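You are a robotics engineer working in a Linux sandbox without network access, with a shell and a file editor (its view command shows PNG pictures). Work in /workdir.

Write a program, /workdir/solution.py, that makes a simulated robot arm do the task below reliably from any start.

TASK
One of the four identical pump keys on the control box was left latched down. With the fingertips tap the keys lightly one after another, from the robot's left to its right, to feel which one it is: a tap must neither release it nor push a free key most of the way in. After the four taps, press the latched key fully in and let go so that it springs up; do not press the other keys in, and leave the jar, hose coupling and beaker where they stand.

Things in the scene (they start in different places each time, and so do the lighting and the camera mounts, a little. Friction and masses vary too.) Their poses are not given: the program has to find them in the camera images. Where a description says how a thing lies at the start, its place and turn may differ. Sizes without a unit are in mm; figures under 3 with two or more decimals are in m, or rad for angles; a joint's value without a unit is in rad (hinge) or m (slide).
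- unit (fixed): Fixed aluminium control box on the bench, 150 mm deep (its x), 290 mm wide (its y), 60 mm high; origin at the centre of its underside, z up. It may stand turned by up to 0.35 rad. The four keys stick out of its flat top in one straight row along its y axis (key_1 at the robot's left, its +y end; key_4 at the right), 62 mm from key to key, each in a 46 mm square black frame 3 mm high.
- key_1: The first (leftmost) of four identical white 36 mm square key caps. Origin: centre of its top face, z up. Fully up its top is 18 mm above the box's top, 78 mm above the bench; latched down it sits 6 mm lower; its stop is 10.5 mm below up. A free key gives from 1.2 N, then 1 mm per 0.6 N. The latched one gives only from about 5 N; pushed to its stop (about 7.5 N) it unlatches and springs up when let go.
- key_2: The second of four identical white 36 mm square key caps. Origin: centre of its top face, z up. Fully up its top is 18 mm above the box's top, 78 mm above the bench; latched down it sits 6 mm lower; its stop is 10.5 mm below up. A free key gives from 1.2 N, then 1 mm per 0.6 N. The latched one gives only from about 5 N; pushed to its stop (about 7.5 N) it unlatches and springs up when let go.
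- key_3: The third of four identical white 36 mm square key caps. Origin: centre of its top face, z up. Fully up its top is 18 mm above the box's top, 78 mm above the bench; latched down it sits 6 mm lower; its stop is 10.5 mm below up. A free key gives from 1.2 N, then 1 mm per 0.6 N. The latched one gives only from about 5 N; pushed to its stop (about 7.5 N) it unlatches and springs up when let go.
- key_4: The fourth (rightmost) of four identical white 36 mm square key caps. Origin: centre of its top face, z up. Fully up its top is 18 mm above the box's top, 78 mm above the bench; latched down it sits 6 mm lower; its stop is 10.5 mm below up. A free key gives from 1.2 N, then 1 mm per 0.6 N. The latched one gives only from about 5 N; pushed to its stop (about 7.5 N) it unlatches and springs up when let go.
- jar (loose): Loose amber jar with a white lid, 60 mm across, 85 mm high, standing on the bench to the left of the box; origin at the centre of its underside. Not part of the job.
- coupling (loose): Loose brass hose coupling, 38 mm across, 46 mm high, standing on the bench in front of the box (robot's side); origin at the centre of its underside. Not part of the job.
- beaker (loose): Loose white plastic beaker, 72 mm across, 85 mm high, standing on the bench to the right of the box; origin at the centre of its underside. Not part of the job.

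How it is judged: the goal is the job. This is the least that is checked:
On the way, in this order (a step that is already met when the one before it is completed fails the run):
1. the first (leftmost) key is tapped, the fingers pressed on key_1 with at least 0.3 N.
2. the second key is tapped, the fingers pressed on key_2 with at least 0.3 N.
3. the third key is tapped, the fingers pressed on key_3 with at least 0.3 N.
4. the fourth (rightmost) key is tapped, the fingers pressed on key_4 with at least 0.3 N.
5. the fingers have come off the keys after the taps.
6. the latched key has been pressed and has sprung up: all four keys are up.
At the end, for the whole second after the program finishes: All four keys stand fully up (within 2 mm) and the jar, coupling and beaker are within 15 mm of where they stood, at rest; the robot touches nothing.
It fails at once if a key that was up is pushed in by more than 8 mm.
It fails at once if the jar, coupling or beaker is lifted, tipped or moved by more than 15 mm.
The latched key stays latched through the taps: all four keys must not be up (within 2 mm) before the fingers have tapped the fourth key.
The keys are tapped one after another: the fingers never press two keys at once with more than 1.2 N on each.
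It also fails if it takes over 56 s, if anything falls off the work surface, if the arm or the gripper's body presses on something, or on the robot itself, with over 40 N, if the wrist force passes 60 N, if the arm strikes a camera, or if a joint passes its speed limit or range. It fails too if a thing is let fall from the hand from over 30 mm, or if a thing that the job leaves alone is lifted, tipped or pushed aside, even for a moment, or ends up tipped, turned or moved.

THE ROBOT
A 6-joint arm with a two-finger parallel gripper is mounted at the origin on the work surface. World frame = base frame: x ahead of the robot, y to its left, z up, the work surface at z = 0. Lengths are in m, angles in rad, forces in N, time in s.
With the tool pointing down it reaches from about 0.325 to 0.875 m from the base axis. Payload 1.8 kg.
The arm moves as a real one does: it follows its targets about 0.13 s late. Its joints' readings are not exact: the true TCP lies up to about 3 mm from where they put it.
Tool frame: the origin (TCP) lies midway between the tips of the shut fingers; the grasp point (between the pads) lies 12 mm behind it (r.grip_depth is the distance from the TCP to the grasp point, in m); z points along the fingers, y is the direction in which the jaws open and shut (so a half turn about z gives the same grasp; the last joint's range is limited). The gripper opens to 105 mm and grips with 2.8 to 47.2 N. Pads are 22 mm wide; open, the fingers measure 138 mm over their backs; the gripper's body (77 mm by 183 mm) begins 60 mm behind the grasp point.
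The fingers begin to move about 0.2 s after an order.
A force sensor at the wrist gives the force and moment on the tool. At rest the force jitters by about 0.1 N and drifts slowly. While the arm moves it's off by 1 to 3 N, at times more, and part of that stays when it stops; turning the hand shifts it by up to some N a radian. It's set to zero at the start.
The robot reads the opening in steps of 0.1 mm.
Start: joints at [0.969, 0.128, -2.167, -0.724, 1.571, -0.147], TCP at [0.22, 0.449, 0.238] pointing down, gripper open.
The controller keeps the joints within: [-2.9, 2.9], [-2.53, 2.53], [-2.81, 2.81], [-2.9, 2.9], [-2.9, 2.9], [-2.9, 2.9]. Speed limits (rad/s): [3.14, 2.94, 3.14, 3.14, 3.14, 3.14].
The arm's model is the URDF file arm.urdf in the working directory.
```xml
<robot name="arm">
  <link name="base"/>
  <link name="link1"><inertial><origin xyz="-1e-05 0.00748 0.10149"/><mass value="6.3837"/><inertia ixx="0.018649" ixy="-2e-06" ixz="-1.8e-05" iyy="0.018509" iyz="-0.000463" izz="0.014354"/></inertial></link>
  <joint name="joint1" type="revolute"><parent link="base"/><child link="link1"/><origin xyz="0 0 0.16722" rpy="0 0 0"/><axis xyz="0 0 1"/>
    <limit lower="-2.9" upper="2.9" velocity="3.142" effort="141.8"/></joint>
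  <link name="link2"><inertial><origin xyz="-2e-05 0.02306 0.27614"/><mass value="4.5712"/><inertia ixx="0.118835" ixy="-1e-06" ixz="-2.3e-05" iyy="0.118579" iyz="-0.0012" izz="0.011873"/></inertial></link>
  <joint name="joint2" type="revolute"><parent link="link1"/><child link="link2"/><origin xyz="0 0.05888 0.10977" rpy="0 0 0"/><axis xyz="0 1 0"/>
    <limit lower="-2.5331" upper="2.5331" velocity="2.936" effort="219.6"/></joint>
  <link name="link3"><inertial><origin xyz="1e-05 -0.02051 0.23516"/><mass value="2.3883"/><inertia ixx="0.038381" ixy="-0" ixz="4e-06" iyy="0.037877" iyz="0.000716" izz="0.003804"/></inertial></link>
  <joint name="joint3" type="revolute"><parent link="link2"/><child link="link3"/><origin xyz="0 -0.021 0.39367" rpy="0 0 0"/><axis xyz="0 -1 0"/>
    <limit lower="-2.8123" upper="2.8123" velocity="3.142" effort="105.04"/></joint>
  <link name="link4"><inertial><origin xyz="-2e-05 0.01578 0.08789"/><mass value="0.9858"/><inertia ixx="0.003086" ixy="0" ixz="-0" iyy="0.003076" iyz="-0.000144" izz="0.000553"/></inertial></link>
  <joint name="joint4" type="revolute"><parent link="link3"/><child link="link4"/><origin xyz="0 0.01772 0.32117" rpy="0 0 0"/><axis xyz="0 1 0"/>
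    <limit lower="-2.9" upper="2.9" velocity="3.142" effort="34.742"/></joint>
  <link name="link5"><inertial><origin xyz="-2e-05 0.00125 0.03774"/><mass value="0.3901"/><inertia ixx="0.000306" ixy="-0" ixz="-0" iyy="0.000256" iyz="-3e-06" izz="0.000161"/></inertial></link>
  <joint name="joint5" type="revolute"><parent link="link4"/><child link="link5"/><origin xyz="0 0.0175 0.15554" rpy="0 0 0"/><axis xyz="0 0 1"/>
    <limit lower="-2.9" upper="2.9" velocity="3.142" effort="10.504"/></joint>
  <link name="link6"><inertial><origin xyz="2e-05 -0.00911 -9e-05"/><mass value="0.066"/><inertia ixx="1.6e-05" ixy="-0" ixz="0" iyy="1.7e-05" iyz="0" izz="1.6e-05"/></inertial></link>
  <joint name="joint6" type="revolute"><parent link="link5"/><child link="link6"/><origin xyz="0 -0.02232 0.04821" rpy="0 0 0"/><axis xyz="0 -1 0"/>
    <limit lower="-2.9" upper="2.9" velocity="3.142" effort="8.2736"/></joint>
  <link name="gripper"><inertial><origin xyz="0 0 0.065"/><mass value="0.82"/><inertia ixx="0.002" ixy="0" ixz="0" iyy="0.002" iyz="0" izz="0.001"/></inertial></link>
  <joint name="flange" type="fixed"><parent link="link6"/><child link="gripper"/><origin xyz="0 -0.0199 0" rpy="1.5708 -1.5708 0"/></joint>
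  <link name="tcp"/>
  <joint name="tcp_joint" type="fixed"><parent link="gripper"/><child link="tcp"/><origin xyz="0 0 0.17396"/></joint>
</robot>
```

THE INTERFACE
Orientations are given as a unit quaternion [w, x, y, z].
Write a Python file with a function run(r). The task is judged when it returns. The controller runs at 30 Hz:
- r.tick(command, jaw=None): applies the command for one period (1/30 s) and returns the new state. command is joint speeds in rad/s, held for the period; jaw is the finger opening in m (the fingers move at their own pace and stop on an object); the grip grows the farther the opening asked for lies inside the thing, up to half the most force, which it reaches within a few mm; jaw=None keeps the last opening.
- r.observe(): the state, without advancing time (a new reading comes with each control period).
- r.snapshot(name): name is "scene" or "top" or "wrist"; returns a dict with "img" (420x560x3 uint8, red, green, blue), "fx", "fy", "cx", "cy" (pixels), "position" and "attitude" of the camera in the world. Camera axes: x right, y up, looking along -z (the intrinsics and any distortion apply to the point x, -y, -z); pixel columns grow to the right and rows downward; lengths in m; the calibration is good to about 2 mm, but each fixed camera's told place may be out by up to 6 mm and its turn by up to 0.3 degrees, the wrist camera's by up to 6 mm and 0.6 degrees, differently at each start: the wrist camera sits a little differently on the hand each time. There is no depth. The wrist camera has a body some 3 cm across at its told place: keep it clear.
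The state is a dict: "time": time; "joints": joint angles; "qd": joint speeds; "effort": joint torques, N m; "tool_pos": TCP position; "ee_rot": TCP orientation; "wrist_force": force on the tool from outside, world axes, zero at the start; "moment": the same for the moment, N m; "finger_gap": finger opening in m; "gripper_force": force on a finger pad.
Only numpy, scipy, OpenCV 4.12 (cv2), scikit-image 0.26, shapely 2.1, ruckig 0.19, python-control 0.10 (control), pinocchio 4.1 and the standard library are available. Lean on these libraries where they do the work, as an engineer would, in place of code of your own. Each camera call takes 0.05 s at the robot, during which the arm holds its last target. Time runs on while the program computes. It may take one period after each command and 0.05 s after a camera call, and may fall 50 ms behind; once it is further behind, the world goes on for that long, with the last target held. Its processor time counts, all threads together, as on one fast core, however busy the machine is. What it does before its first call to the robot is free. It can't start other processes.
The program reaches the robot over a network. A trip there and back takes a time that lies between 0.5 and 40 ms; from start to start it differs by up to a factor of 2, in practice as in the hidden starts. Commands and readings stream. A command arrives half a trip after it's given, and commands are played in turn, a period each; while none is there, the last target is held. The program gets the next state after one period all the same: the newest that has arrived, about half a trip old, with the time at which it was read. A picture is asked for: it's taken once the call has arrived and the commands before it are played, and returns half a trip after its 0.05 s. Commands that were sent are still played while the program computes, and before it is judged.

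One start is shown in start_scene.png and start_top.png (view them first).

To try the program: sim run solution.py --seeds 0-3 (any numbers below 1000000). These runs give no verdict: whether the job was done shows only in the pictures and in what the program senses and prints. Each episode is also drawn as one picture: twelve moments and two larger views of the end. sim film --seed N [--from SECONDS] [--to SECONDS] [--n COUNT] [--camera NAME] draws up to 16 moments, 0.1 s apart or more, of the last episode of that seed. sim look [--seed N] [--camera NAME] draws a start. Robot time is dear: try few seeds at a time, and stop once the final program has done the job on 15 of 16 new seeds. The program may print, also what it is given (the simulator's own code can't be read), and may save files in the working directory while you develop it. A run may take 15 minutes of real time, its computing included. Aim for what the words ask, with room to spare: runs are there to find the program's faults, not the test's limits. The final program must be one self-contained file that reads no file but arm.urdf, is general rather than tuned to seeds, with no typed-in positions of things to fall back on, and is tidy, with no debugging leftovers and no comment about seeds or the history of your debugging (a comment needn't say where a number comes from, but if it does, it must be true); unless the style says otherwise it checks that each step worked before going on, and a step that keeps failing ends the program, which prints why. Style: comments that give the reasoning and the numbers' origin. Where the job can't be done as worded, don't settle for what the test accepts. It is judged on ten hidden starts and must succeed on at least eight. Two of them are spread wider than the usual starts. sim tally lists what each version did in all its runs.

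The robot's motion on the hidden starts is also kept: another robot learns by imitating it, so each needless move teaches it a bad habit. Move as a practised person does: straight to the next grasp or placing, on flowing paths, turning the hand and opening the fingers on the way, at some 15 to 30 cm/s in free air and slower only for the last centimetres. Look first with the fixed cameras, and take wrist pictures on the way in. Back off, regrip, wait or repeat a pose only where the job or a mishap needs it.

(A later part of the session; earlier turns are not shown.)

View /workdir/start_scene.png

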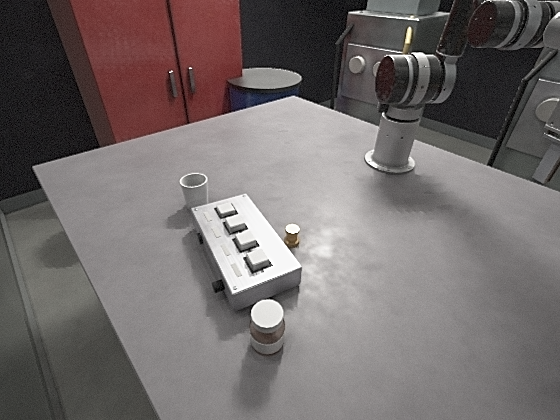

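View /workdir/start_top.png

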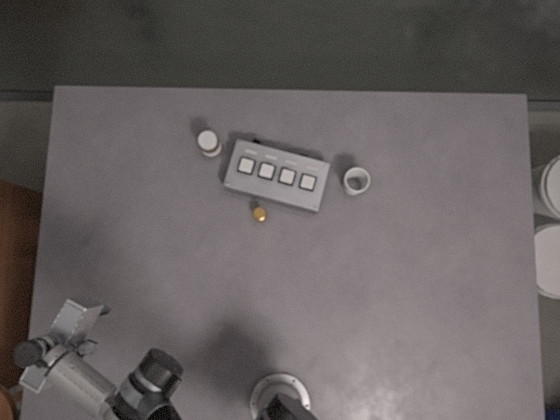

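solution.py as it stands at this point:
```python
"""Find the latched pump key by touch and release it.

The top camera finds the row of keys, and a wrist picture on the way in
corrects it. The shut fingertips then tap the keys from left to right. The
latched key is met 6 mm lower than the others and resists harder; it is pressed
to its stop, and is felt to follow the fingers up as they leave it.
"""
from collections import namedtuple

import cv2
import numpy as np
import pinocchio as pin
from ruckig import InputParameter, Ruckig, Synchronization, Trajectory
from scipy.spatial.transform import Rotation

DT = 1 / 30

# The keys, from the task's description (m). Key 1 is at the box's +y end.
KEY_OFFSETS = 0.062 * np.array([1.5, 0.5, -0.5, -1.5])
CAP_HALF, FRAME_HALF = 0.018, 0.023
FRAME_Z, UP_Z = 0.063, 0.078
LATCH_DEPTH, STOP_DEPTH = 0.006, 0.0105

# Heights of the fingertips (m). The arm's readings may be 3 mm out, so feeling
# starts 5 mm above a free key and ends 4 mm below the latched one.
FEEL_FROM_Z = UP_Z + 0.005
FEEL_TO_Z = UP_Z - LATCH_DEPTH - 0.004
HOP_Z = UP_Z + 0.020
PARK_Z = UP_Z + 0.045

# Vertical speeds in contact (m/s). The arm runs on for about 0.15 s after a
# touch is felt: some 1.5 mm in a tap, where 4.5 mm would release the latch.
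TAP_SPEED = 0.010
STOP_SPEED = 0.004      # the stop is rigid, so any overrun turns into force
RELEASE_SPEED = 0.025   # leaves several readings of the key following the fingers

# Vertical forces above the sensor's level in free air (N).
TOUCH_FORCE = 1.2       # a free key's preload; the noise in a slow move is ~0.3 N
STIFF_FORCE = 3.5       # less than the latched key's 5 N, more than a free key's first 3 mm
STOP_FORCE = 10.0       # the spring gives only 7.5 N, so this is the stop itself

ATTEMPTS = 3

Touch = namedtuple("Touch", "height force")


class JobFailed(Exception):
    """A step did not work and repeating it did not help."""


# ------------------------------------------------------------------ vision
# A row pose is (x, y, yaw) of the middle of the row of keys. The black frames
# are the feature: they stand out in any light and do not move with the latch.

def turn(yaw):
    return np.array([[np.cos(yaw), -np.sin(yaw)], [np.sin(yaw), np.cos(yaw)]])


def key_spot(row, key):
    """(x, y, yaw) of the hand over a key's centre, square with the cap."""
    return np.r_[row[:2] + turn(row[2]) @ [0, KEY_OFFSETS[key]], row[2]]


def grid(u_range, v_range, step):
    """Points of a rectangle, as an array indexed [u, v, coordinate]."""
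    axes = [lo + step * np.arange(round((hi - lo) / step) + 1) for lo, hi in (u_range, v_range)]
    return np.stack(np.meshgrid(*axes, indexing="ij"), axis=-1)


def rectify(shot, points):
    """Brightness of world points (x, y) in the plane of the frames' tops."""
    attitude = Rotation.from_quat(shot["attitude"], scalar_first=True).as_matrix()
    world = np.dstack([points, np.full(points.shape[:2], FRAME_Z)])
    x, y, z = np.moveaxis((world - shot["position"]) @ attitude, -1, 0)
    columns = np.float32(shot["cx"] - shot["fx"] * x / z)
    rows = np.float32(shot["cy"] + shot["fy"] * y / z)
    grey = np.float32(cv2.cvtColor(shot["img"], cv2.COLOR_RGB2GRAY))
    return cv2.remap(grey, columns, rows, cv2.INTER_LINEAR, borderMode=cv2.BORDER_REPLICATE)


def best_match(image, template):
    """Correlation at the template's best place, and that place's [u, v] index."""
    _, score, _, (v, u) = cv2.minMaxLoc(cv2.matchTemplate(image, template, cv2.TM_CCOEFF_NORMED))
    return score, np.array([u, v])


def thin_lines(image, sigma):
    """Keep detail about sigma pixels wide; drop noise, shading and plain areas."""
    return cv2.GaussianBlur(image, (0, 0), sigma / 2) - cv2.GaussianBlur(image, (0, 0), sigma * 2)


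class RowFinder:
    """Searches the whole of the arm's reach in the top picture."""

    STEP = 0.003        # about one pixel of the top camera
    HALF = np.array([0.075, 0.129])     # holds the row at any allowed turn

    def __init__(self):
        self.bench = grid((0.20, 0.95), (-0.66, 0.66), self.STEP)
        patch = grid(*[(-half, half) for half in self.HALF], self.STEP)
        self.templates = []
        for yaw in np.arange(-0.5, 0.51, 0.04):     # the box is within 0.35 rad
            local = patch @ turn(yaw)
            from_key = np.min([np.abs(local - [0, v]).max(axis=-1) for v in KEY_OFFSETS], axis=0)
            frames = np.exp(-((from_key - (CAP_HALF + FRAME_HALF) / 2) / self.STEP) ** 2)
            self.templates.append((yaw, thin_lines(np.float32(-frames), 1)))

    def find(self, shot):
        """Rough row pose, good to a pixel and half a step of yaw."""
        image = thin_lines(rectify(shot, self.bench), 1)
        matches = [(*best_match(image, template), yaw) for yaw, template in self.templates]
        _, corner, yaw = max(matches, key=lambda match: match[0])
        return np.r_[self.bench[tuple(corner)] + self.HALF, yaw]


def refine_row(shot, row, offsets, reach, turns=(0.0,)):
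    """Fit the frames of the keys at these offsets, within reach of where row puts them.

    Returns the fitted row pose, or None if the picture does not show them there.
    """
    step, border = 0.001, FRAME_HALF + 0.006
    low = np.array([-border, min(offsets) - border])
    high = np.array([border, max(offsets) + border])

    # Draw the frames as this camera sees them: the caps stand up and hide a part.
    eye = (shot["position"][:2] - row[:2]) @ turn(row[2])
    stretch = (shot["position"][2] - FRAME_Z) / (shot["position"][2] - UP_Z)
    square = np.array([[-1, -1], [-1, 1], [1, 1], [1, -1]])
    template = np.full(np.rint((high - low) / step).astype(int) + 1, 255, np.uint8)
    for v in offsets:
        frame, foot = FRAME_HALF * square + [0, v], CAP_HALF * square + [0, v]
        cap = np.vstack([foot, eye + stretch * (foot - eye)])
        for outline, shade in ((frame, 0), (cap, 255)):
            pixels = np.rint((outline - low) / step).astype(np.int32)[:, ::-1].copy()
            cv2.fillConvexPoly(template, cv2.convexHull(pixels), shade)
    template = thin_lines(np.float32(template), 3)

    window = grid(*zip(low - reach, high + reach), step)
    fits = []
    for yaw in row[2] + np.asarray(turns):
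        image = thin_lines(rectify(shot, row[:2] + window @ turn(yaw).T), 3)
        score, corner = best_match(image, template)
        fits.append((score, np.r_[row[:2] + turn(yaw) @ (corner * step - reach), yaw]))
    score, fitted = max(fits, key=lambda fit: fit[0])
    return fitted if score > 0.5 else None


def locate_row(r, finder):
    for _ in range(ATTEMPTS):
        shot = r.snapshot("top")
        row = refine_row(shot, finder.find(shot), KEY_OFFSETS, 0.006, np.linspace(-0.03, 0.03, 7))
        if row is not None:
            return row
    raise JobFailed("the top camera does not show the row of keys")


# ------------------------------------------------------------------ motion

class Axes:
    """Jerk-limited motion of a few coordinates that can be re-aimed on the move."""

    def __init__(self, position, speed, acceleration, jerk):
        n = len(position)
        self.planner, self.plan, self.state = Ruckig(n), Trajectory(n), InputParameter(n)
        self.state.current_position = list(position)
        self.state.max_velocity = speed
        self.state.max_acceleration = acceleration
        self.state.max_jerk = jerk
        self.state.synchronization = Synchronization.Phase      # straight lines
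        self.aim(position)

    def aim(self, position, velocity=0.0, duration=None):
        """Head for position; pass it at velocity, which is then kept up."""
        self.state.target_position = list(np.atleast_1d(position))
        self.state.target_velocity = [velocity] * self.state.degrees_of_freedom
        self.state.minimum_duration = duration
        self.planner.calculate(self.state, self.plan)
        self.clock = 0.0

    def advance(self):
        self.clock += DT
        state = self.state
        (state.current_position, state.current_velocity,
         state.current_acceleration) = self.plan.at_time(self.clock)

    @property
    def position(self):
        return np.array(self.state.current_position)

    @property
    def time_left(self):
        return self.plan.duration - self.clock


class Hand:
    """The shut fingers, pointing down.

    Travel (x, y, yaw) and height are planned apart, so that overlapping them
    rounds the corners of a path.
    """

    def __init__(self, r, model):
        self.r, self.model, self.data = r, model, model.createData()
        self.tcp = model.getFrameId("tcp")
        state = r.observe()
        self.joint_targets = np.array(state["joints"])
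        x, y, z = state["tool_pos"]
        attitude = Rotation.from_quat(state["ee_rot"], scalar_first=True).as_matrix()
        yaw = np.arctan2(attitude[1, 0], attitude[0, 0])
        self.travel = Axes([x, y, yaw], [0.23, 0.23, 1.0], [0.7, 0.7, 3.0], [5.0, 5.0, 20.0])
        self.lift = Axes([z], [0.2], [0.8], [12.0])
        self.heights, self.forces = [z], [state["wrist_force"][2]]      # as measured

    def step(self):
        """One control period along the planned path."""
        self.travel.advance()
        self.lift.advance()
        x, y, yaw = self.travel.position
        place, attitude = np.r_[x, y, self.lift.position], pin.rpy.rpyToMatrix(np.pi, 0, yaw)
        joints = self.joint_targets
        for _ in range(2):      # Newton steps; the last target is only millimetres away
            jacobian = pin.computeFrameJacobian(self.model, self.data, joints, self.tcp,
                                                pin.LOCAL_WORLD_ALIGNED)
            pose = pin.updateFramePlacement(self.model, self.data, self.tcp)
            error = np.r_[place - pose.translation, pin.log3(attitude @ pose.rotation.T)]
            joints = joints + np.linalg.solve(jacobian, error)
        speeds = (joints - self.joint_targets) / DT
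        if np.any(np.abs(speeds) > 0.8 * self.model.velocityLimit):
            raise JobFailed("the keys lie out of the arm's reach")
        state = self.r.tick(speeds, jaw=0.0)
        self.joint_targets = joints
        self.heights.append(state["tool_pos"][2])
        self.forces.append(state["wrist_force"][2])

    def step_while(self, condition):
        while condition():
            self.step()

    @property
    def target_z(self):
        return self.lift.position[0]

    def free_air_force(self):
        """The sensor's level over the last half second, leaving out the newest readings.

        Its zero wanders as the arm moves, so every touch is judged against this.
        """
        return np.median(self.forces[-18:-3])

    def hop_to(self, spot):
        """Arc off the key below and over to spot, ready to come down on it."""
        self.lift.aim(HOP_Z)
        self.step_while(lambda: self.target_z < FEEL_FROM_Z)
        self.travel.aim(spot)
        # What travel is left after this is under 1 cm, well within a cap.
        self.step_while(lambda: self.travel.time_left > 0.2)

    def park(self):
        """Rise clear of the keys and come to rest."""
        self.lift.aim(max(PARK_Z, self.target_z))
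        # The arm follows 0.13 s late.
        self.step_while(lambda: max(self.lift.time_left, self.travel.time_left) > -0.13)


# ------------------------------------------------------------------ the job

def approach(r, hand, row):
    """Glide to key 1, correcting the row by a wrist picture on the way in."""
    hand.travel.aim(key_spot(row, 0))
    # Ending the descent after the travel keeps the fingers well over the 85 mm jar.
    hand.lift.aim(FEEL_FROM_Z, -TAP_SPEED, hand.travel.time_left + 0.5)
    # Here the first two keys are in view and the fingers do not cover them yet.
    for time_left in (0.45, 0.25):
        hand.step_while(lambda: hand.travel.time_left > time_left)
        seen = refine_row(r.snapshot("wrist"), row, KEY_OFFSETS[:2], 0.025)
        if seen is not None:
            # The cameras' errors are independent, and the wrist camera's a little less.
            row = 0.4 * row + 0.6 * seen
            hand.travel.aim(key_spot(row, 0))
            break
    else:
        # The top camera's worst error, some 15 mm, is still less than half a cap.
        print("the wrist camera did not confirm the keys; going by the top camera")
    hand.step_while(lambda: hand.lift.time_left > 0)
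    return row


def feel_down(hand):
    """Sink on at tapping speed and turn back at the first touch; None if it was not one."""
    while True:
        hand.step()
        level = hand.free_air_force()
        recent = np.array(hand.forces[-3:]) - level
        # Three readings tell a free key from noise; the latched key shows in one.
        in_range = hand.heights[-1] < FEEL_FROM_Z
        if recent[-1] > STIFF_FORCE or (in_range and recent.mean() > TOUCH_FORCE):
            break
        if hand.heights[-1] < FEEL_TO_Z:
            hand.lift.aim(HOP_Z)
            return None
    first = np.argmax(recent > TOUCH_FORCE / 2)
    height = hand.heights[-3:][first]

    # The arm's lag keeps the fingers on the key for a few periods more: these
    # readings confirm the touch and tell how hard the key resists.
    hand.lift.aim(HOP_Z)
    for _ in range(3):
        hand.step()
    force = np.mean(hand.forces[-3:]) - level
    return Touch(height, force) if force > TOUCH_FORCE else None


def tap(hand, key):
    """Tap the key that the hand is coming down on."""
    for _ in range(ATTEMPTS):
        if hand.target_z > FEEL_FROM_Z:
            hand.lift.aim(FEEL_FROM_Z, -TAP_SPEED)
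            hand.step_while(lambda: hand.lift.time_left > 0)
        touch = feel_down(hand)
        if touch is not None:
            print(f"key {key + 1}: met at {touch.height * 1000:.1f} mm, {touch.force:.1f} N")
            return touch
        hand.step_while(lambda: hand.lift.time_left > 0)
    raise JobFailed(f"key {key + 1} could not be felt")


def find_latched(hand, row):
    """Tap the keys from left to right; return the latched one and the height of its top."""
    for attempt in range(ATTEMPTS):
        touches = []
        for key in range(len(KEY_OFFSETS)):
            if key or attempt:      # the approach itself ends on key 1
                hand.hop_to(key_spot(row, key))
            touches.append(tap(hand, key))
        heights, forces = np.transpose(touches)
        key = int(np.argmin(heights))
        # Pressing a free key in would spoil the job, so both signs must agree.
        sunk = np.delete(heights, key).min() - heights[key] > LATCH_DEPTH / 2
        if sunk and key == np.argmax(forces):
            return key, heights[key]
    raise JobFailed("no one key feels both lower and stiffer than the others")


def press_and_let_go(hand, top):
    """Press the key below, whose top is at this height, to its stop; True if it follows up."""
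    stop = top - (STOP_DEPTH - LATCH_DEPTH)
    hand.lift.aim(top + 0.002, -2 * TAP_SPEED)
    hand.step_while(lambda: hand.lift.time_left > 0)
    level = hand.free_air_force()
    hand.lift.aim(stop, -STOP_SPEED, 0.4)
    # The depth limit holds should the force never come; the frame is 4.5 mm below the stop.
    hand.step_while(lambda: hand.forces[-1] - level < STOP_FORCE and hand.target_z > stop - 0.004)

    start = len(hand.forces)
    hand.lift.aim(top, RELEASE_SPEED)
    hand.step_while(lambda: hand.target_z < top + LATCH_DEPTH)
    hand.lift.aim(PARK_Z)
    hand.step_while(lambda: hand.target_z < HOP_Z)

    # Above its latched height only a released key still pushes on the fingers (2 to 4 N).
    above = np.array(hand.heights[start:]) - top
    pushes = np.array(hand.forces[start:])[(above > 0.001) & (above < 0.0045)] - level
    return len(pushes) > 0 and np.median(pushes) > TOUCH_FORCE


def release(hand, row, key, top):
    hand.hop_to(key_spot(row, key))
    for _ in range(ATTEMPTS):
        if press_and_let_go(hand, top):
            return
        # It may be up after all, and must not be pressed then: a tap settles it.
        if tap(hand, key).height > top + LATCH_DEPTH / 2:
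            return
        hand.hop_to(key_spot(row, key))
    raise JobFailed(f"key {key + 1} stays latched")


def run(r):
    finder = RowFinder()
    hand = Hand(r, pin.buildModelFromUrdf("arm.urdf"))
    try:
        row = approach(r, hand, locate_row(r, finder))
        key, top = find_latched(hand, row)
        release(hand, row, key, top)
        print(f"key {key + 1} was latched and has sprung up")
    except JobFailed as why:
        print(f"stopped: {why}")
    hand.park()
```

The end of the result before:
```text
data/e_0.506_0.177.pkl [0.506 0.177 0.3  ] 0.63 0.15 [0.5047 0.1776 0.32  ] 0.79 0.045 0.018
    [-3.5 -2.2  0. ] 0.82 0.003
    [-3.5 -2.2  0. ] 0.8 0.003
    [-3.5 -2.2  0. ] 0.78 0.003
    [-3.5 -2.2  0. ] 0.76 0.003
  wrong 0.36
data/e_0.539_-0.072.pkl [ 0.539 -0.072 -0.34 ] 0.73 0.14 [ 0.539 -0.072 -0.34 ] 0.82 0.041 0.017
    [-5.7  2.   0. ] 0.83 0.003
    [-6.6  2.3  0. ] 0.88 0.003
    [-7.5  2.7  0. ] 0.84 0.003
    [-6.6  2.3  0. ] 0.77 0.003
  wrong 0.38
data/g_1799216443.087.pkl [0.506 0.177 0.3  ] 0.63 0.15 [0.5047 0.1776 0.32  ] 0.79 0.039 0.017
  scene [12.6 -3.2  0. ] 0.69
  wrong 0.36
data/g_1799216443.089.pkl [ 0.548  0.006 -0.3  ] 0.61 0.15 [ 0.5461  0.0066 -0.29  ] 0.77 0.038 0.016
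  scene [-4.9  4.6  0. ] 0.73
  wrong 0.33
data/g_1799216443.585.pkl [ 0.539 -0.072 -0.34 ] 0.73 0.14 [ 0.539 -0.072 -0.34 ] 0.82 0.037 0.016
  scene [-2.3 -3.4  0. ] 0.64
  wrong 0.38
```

```bash
cd /workdir; cat > wrap.txt <<'E'

_run=run;_ref=refine_row
def refine_row(shot,row,*a):
    o=_ref(shot,row,*a);print('fit',None if o is None else (o.round(4),((o-row)*1e3).round(1)));return o
def run(r):
    import pickle,time
    log=[];pics=[]
    class W:
        def observe(s):return r.observe()
        def snapshot(s,n):
            p=r.snapshot(n);pics.append(p);return p
        def tick(s,c,jaw=None):
            o=r.tick(c,jaw);log.append(np.r_[o['time'],o['tool_pos'],o['wrist_force']]);return o
    _run(W())
    pickle.dump(dict(log=np.array(log),pics=pics),open(f'data/r_{time.time():.3f}.pkl','wb'))
E
cat > pl3.py <<'E'
import pickle,glob,cv2,sys,numpy as np
import matplotlib; matplotlib.use('Agg'); import matplotlib.pyplot as plt
n=int(sys.argv[1]);fs=sorted(glob.glob('data/r_*'))[-n:];fig,ax=plt.subplots(n,2,figsize=(20,4*n),width_ratios=[3,1.3]);im=[]
for i,f in enumerate(fs):
    d=pickle.load(open(f,'rb'));L=d['log'];t=L[:,0]
    a=ax[i,0];a.plot(t,L[:,3]*1e3,'.-');a.set_ylim(60,105);a.set_xlim(1.5,None);a.grid();b=a.twinx();b.plot(t,L[:,6],'g.-')
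    ax[i,1].plot(t[1:],np.linalg.norm(np.diff(L[:,1:4],axis=0),axis=1)/np.diff(t));im.append(d['pics'][-1]['img'][...,::-1])
plt.tight_layout();plt.savefig('p.png');cv2.imwrite('m.png',np.hstack(im))
E
cat solution.py wrap.txt > dev.py; sim run dev.py --seeds 2-4; python3 pl3.py 3
```

View /workdir/p.png

View /workdir/m.png

```text
seed 2: ran (15.43 s)
  peaks (forces smoothed over 0.04 s; joint_speed as a share of its limit): {'wrist_N': 23.4, 'joint_speed': 0.22}
  printed:
    fit (array([ 0.5461,  0.0066, -0.29  ]), array([-1.9,  0.6, 10. ]))
    fit (array([ 0.5354,  0.0056, -0.29  ]), array([-10.7,  -1. ,   0. ]))
    key 1: met at 76.2 mm, 2.4 N
    key 2: met at 70.3 mm, 5.1 N
    key 3: met at 76.2 mm, 2.0 N
    key 4: met at 76.2 mm, 2.0 N
    key 2 was latched and has sprung up
seed 3: ran (15.67 s)
  peaks (forces smoothed over 0.04 s; joint_speed as a share of its limit): {'wrist_N': 21.01, 'joint_speed': 0.21}
  printed:
    fit (array([ 0.605, -0.072,  0.06 ]), array([0., 0., 0.]))
    fit (array([ 0.6017, -0.0672,  0.06  ]), array([-3.3,  4.8,  0. ]))
    key 1: met at 76.2 mm, 2.1 N
    key 2: met at 76.1 mm, 2.2 N
    key 3: met at 70.3 mm, 5.1 N
    key 4: met at 76.2 mm, 2.2 N
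    key 3 was latched and has sprung up
seed 4: ran (15.77 s)
  peaks (forces smoothed over 0.04 s; joint_speed as a share of its limit): {'wrist_N': 20.79, 'joint_speed': 0.22}
  printed:
    fit (array([ 0.589 , -0.0297, -0.3   ]), array([-1. ,  0.3,  0. ]))
    fit (array([ 0.594 , -0.0271, -0.3   ]), array([5. , 2.6, 0. ]))
    key 1: met at 76.0 mm, 2.0 N
    key 2: met at 70.3 mm, 5.4 N
    key 3: met at 76.1 mm, 1.8 N
    key 4: met at 76.1 mm, 1.9 N
    key 2 was latched and has sprung up
seed 2 drawn, picture: /workdir/pics/film_8_2.png
seed 3 drawn, picture: /workdir/pics/film_8_3.png
seed 4 drawn, picture: /workdir/pics/film_8_4.png
3 run
```

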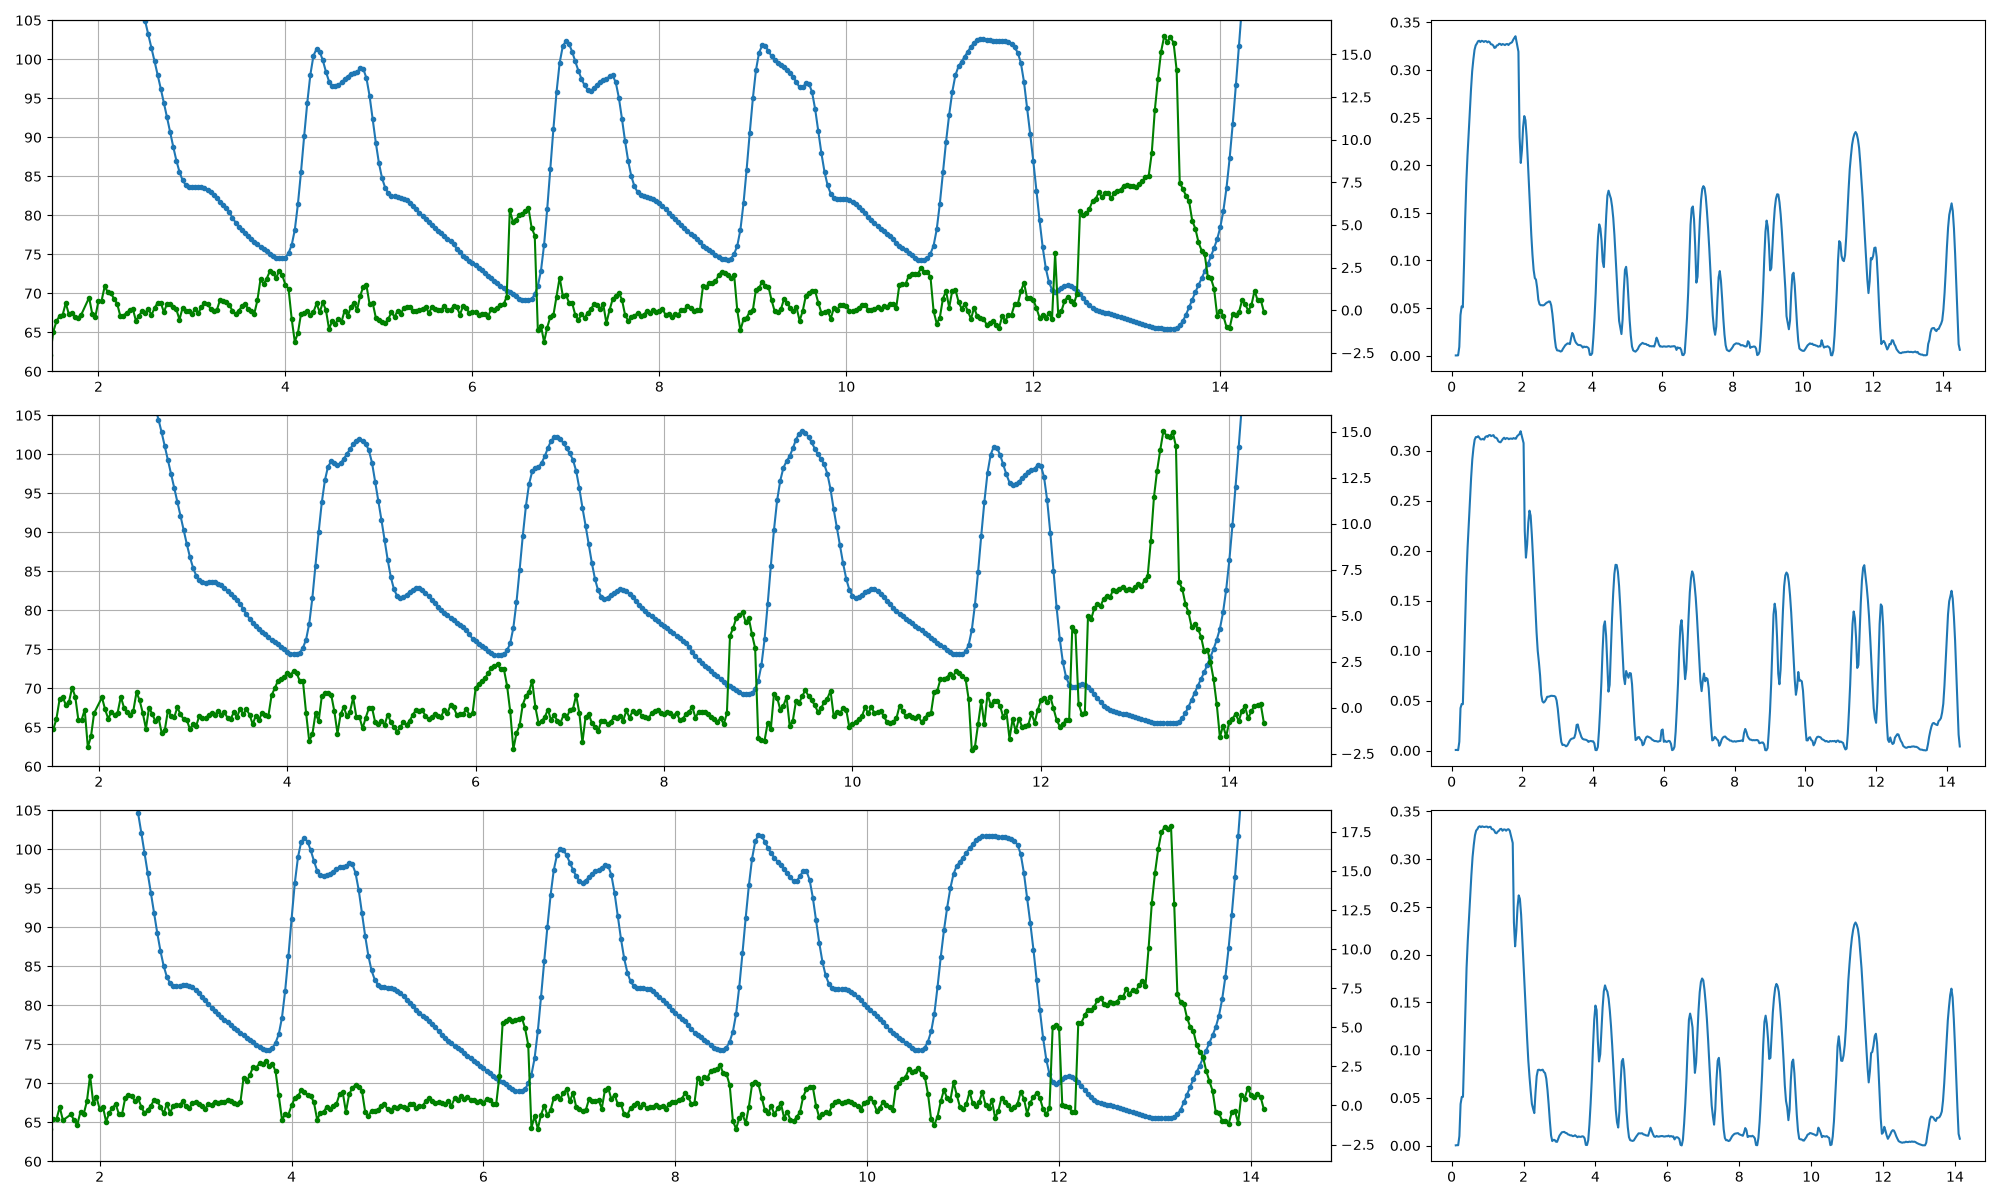

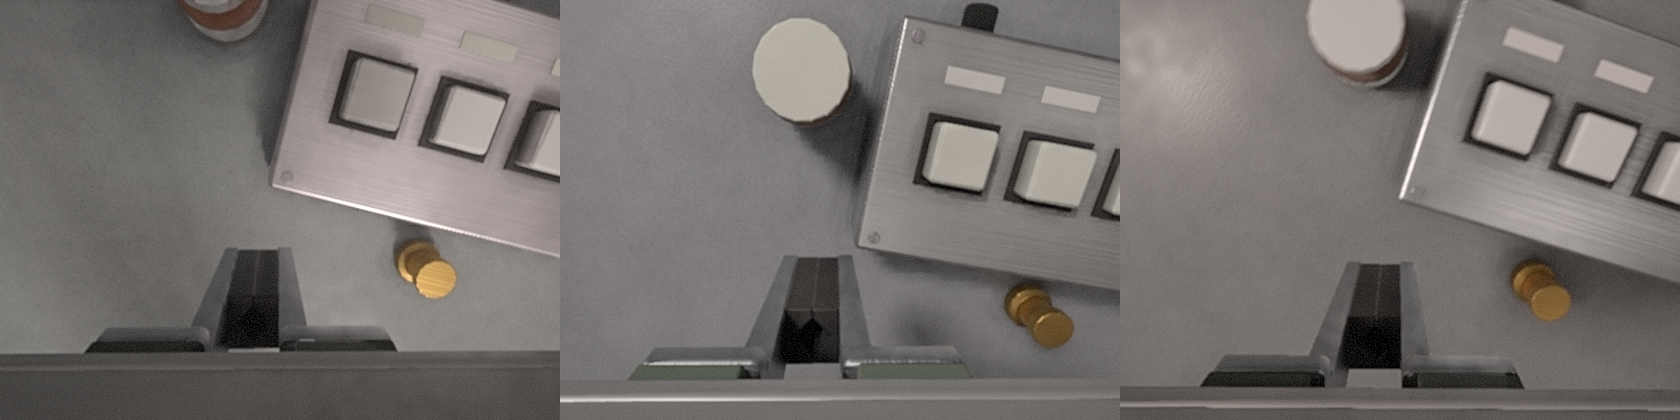

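```bash
cd /workdir; python3 - <<'E'
s=open('solution.py').read()
def rep(a,b):
    global s
    assert s.count(a)==1,a
    s=s.replace(a,b)
rep('''        self.travel = Axes([x, y, yaw], [0.23, 0.23, 1.0], [0.7, 0.7, 3.0], [5.0, 5.0, 20.0])
        self.lift = Axes([z], [0.2], [0.8], [12.0])
''','''        # 0.2 m/s an axis is 0.28 m/s on a diagonal. Height changes gently, as
        # the arm overshoots by some 2 mm when braked hard.
        self.travel = Axes([x, y, yaw], [0.2, 0.2, 1.0], [0.55, 0.55, 3.0], [4.0, 4.0, 20.0])
        self.lift = Axes([z], [0.15], [0.35], [5.0])
''')
rep('''    def hop_to(self, spot):
        """Arc off the key below and over to spot, ready to come down on it."""
        self.lift.aim(HOP_Z)
        self.step_while(lambda: self.target_z < FEEL_FROM_Z)
        self.travel.aim(spot)
        # What travel is left after this is under 1 cm, well within a cap.
        self.step_while(lambda: self.travel.time_left > 0.2)
''','''    def hop_to(self, spot, z=FEEL_FROM_Z, speed=TAP_SPEED):
        """Arc off the key below and over to spot, arriving at height z, sinking at speed."""
        self.lift.aim(HOP_Z)
        self.step_while(lambda: self.target_z < UP_Z + 0.001)
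        self.travel.aim(spot)
        # The way down takes longer than this, so the travel ends first.
        self.step_while(lambda: self.travel.time_left > 0.35)
        self.lift.aim(z, -speed)
        self.step_while(lambda: self.lift.time_left > 0)
''')
rep("time_left + 0.5)","time_left + 0.4)")
rep("(0.45, 0.25)","(0.4, 0.2)")
rep('''            hand.lift.aim(HOP_Z)
            return None''','''            return None''')
rep('''def tap(hand, key):
    """Tap the key that the hand is coming down on."""
    for _ in range(ATTEMPTS):
        if hand.target_z > FEEL_FROM_Z:
            hand.lift.aim(FEEL_FROM_Z, -TAP_SPEED)
            hand.step_while(lambda: hand.lift.time_left > 0)
''','''def tap(hand, row, key):
    """Tap the key that the hand is coming down on."""
    for attempt in range(ATTEMPTS):
        if attempt:
            hand.hop_to(key_spot(row, key))
''')
rep('''            return touch
        hand.step_while(lambda: hand.lift.time_left > 0)
''','''            return touch
''')
rep("touches.append(tap(hand, key))","touches.append(tap(hand, row, key))")
rep('''        # Pressing a free key in would spoil the job, so both signs must agree.
        sunk = np.delete(heights, key).min() - heights[key] > LATCH_DEPTH / 2
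        if sunk and key == np.argmax(forces):
''','''        # Pressing a free key in would spoil the job, so all the signs must agree.
        others = np.delete(heights, key)
        sunk = others.min() - heights[key] > LATCH_DEPTH / 2 > np.ptp(others)
        if sunk and key == np.argmax(forces):
''')
rep('''def press_and_let_go(hand, top):
    """Press the key below, whose top is at this height, to its stop; True if it follows up."""
    stop = top - (STOP_DEPTH - LATCH_DEPTH)
    hand.lift.aim(top + 0.002, -2 * TAP_SPEED)
    hand.step_while(lambda: hand.lift.time_left > 0)
    level = hand.free_air_force()
    hand.lift.aim(stop, -STOP_SPEED, 0.4)
''','''def press_and_let_go(hand, spot, top):
    """Press the key at spot, its top at this height, to its stop; True if it follows up."""
    stop = top - (STOP_DEPTH - LATCH_DEPTH)
    hand.hop_to(spot, top + 0.004, PRESS_SPEED)
    level = hand.free_air_force()
    hand.lift.aim(stop, -STOP_SPEED, (hand.target_z - stop) / PRESS_SPEED)
''')
rep('''    hand.lift.aim(top, RELEASE_SPEED)
    hand.step_while(lambda: hand.target_z < top + LATCH_DEPTH)
    hand.lift.aim(PARK_Z)
    hand.step_while(lambda: hand.target_z < HOP_Z)
''','''    hand.lift.aim(top, RELEASE_SPEED)
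    hand.step_while(lambda: hand.target_z < top + LATCH_DEPTH)
    hand.lift.aim(PARK_Z)
    hand.step_while(lambda: hand.heights[-1] < top + LATCH_DEPTH)
''')
rep('''    hand.hop_to(key_spot(row, key))
    for _ in range(ATTEMPTS):
        if press_and_let_go(hand, top):
            return
        # It may be up after all, and must not be pressed then: a tap settles it.
        if tap(hand, key).height > top + LATCH_DEPTH / 2:
            return
        hand.hop_to(key_spot(row, key))
''','''    spot = key_spot(row, key)
    for _ in range(ATTEMPTS):
        if press_and_let_go(hand, spot, top):
            return
        # It may be up after all, and must not be pressed then: a tap settles it.
        hand.hop_to(spot)
        if tap(hand, row, key).height > top + LATCH_DEPTH / 2:
            return
''')
rep('''STOP_SPEED = 0.004 ''','''PRESS_SPEED = 0.020
STOP_SPEED = 0.003 ''')
rep("STOP_FORCE = 10.0 ","STOP_FORCE = 9.5  ")
rep("def release(hand, row, key, top):\n",'def release(hand, row, key, top):\n    """Unlatch the key and make sure that it has come up."""\n')
rep("def locate_row(r, finder):\n",'def locate_row(r, finder):\n    """Row pose by the top camera."""\n')
open('solution.py','w').write(s)
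E
cat solution.py wrap.txt > dev.py; sim run dev.py --seeds 5-7; python3 pl3.py 3
```

View /workdir/p.png

```bash
cd /workdir; for s in $(seq 100 129); do sim look --seed $s --camera top; done | awk '{print $2}' > looks.txt; cat > tv2.py <<'E'
import pickle,glob,numpy as np,cv2
import solution as S
bm=S.best_match;sc=[]
def b(i,t):
    r=bm(i,t);sc.append(r[0]);return r
S.best_match=b
F=S.RowFinder();c=pickle.load(open(sorted(glob.glob('data/g_*'))[0],'rb'))['top'];T=[]
for f in open('looks.txt').read().split():
    c['img']=cv2.imread(f)[...,::-1].copy();sc.clear()
    r0=F.find(c);m=max(sc);sc.clear();r=S.refine_row(c,r0,S.KEY_OFFSETS,.006,np.linspace(-.03,.03,7))
    print(r0.round(3),round(m,2),round(max(sc),2))
    T.append(S.rectify(c,r0[:2]+S.grid((-.09,.09),(-.16,.16),.001)@S.turn(r0[2]).T))
cv2.imwrite('m.png',np.vstack([np.hstack(T[i:i+5]) for i in range(0,30,5)]))
E
python3 tv2.py
```

View /workdir/m.png

```text
seed 5: ran (15.9 s)
  peaks (forces smoothed over 0.04 s; joint_speed as a share of its limit): {'wrist_N': 20.31, 'joint_speed': 0.15}
  printed:
    fit (array([ 0.5488,  0.1339, -0.16  ]), array([  0.8,  -1.1, -20. ]))
    fit (array([ 0.5498,  0.1337, -0.16  ]), array([ 1. , -0.2,  0. ]))
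    key 1: met at 75.8 mm, 1.9 N
    key 2: met at 76.1 mm, 2.2 N
    key 3: met at 76.1 mm, 2.2 N
    key 4: met at 70.3 mm, 5.7 N
    key 4 was latched and has sprung up
seed 6: ran (17.17 s)
  peaks (forces smoothed over 0.04 s; joint_speed as a share of its limit): {'wrist_N': 18.18, 'joint_speed': 0.16}
  printed:
    fit (array([ 0.6559,  0.047 , -0.08  ]), array([-0.1, -1. , 20. ]))
    fit (array([ 0.6538,  0.0462, -0.08  ]), array([-2.1, -0.8,  0. ]))
    key 1: met at 76.1 mm, 2.3 N
    key 2: met at 70.1 mm, 5.5 N
    key 3: met at 76.0 mm, 1.7 N
    key 4: met at 76.0 mm, 2.2 N
    key 2 was latched and has sprung up
seed 7: ran (17.5 s)
  peaks (forces smoothed over 0.04 s; joint_speed as a share of its limit): {'wrist_N': 18.16, 'joint_speed': 0.17}
  printed:
    fit (array([ 0.6618,  0.113 , -0.19  ]), array([ -0.2,  -1. , -10. ]))
    fit (array([ 0.6563,  0.1161, -0.19  ]), array([-5.5,  3.1,  0. ]))
    key 1: met at 70.1 mm, 5.5 N
    key 2: met at 75.9 mm, 2.1 N
    key 3: met at 76.1 mm, 1.9 N
    key 4: met at 76.1 mm, 2.0 N
    key 1 was latched and has sprung up
seed 5 drawn, picture: /workdir/pics/film_11_5.png
seed 6 drawn, picture: /workdir/pics/film_11_6.png
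seed 7 drawn, picture: /workdir/pics/film_11_7.png
3 run
```

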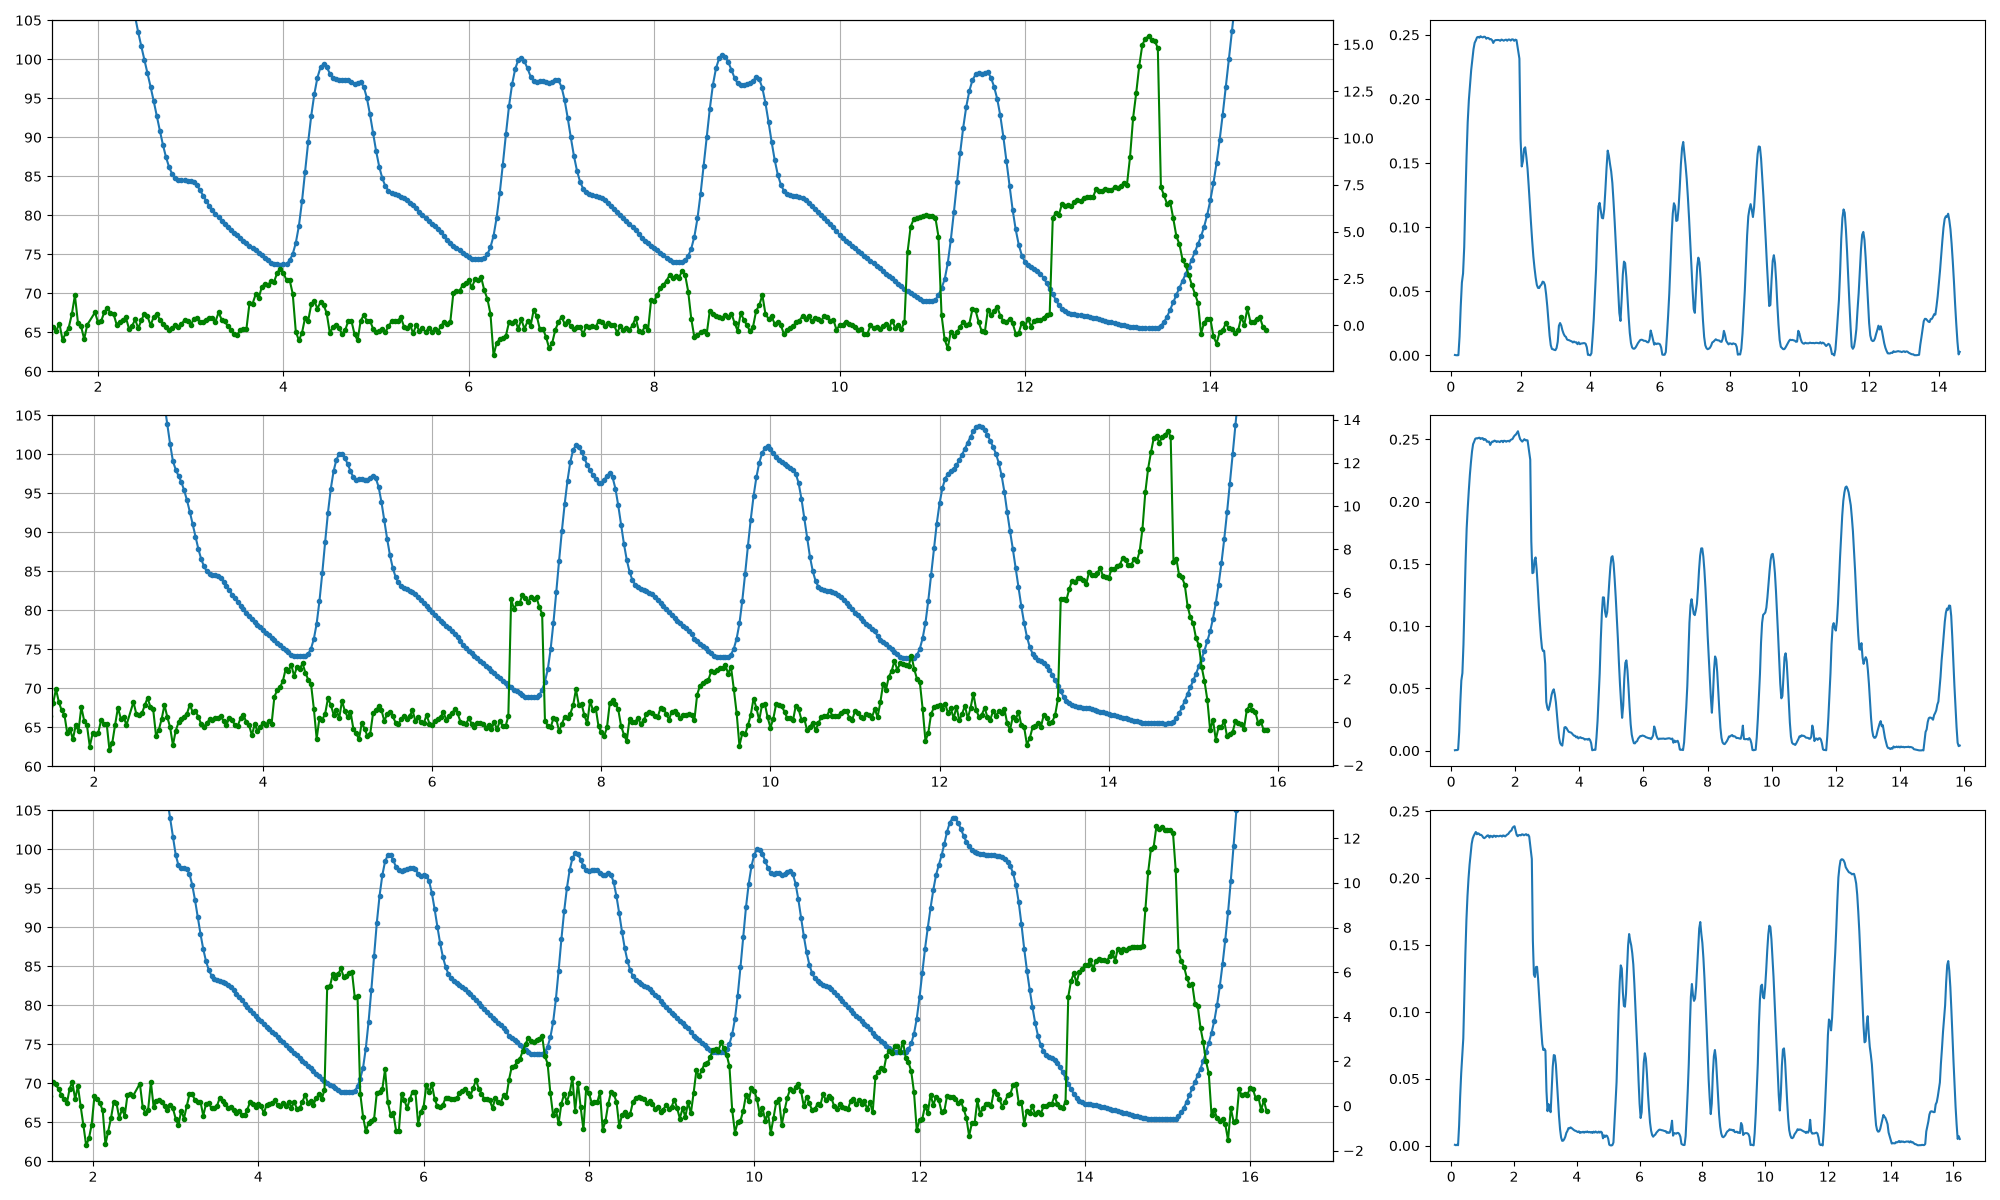

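```text
[ 0.506  0.132 -0.34 ] 0.61 0.8
[ 0.548 -0.123  0.06 ] 0.71 0.82
[ 0.458 -0.042 -0.14 ] 0.73 0.85
[ 0.476 -0.147  0.3  ] 0.68 0.83
[ 0.575  0.048 -0.26 ] 0.74 0.83
[0.665 0.171 0.06 ] 0.43 0.55
[ 0.515 -0.003 -0.02 ] 0.74 0.82
[ 0.581 -0.033  0.18 ] 0.68 0.74
[ 0.626 -0.018 -0.06 ] 0.61 0.71
[ 0.515  0.045 -0.1  ] 0.68 0.83
[ 0.515 -0.054 -0.02 ] 0.71 0.8
[ 0.611 -0.162  0.14 ] 0.57 0.74
[ 0.656  0.123 -0.3  ] 0.65 0.8
[ 0.521 -0.024  0.1  ] 0.65 0.75
[ 0.617 -0.09   0.14 ] 0.59 0.73
[0.53  0.072 0.26 ] 0.63 0.72
[ 0.518 -0.069  0.34 ] 0.74 0.84
[ 0.659 -0.009 -0.06 ] 0.63 0.76
[ 0.617  0.06  -0.22 ] 0.63 0.76
[ 0.545  0.048 -0.22 ] 0.7 0.79
[ 0.632 -0.033  0.14 ] 0.75 0.83
[ 0.695 -0.009  0.1  ] 0.61 0.75
[ 0.551 -0.081 -0.18 ] 0.74 0.82
[ 0.632 -0.18  -0.22 ] 0.64 0.77
[0.512 0.066 0.22 ] 0.67 0.81
[ 0.581 -0.054 -0.22 ] 0.64 0.76
[0.536 0.006 0.34 ] 0.68 0.8
[0.446 0.    0.3  ] 0.67 0.8
[ 0.455  0.036 -0.06 ] 0.69 0.75
[ 0.566 -0.066  0.26 ] 0.68 0.8
[ WARN:0@2.132] global loadsave.cpp:1063 imwrite_ Unsupported depth image for selected encoder is fallbacked to CV_8U.
```

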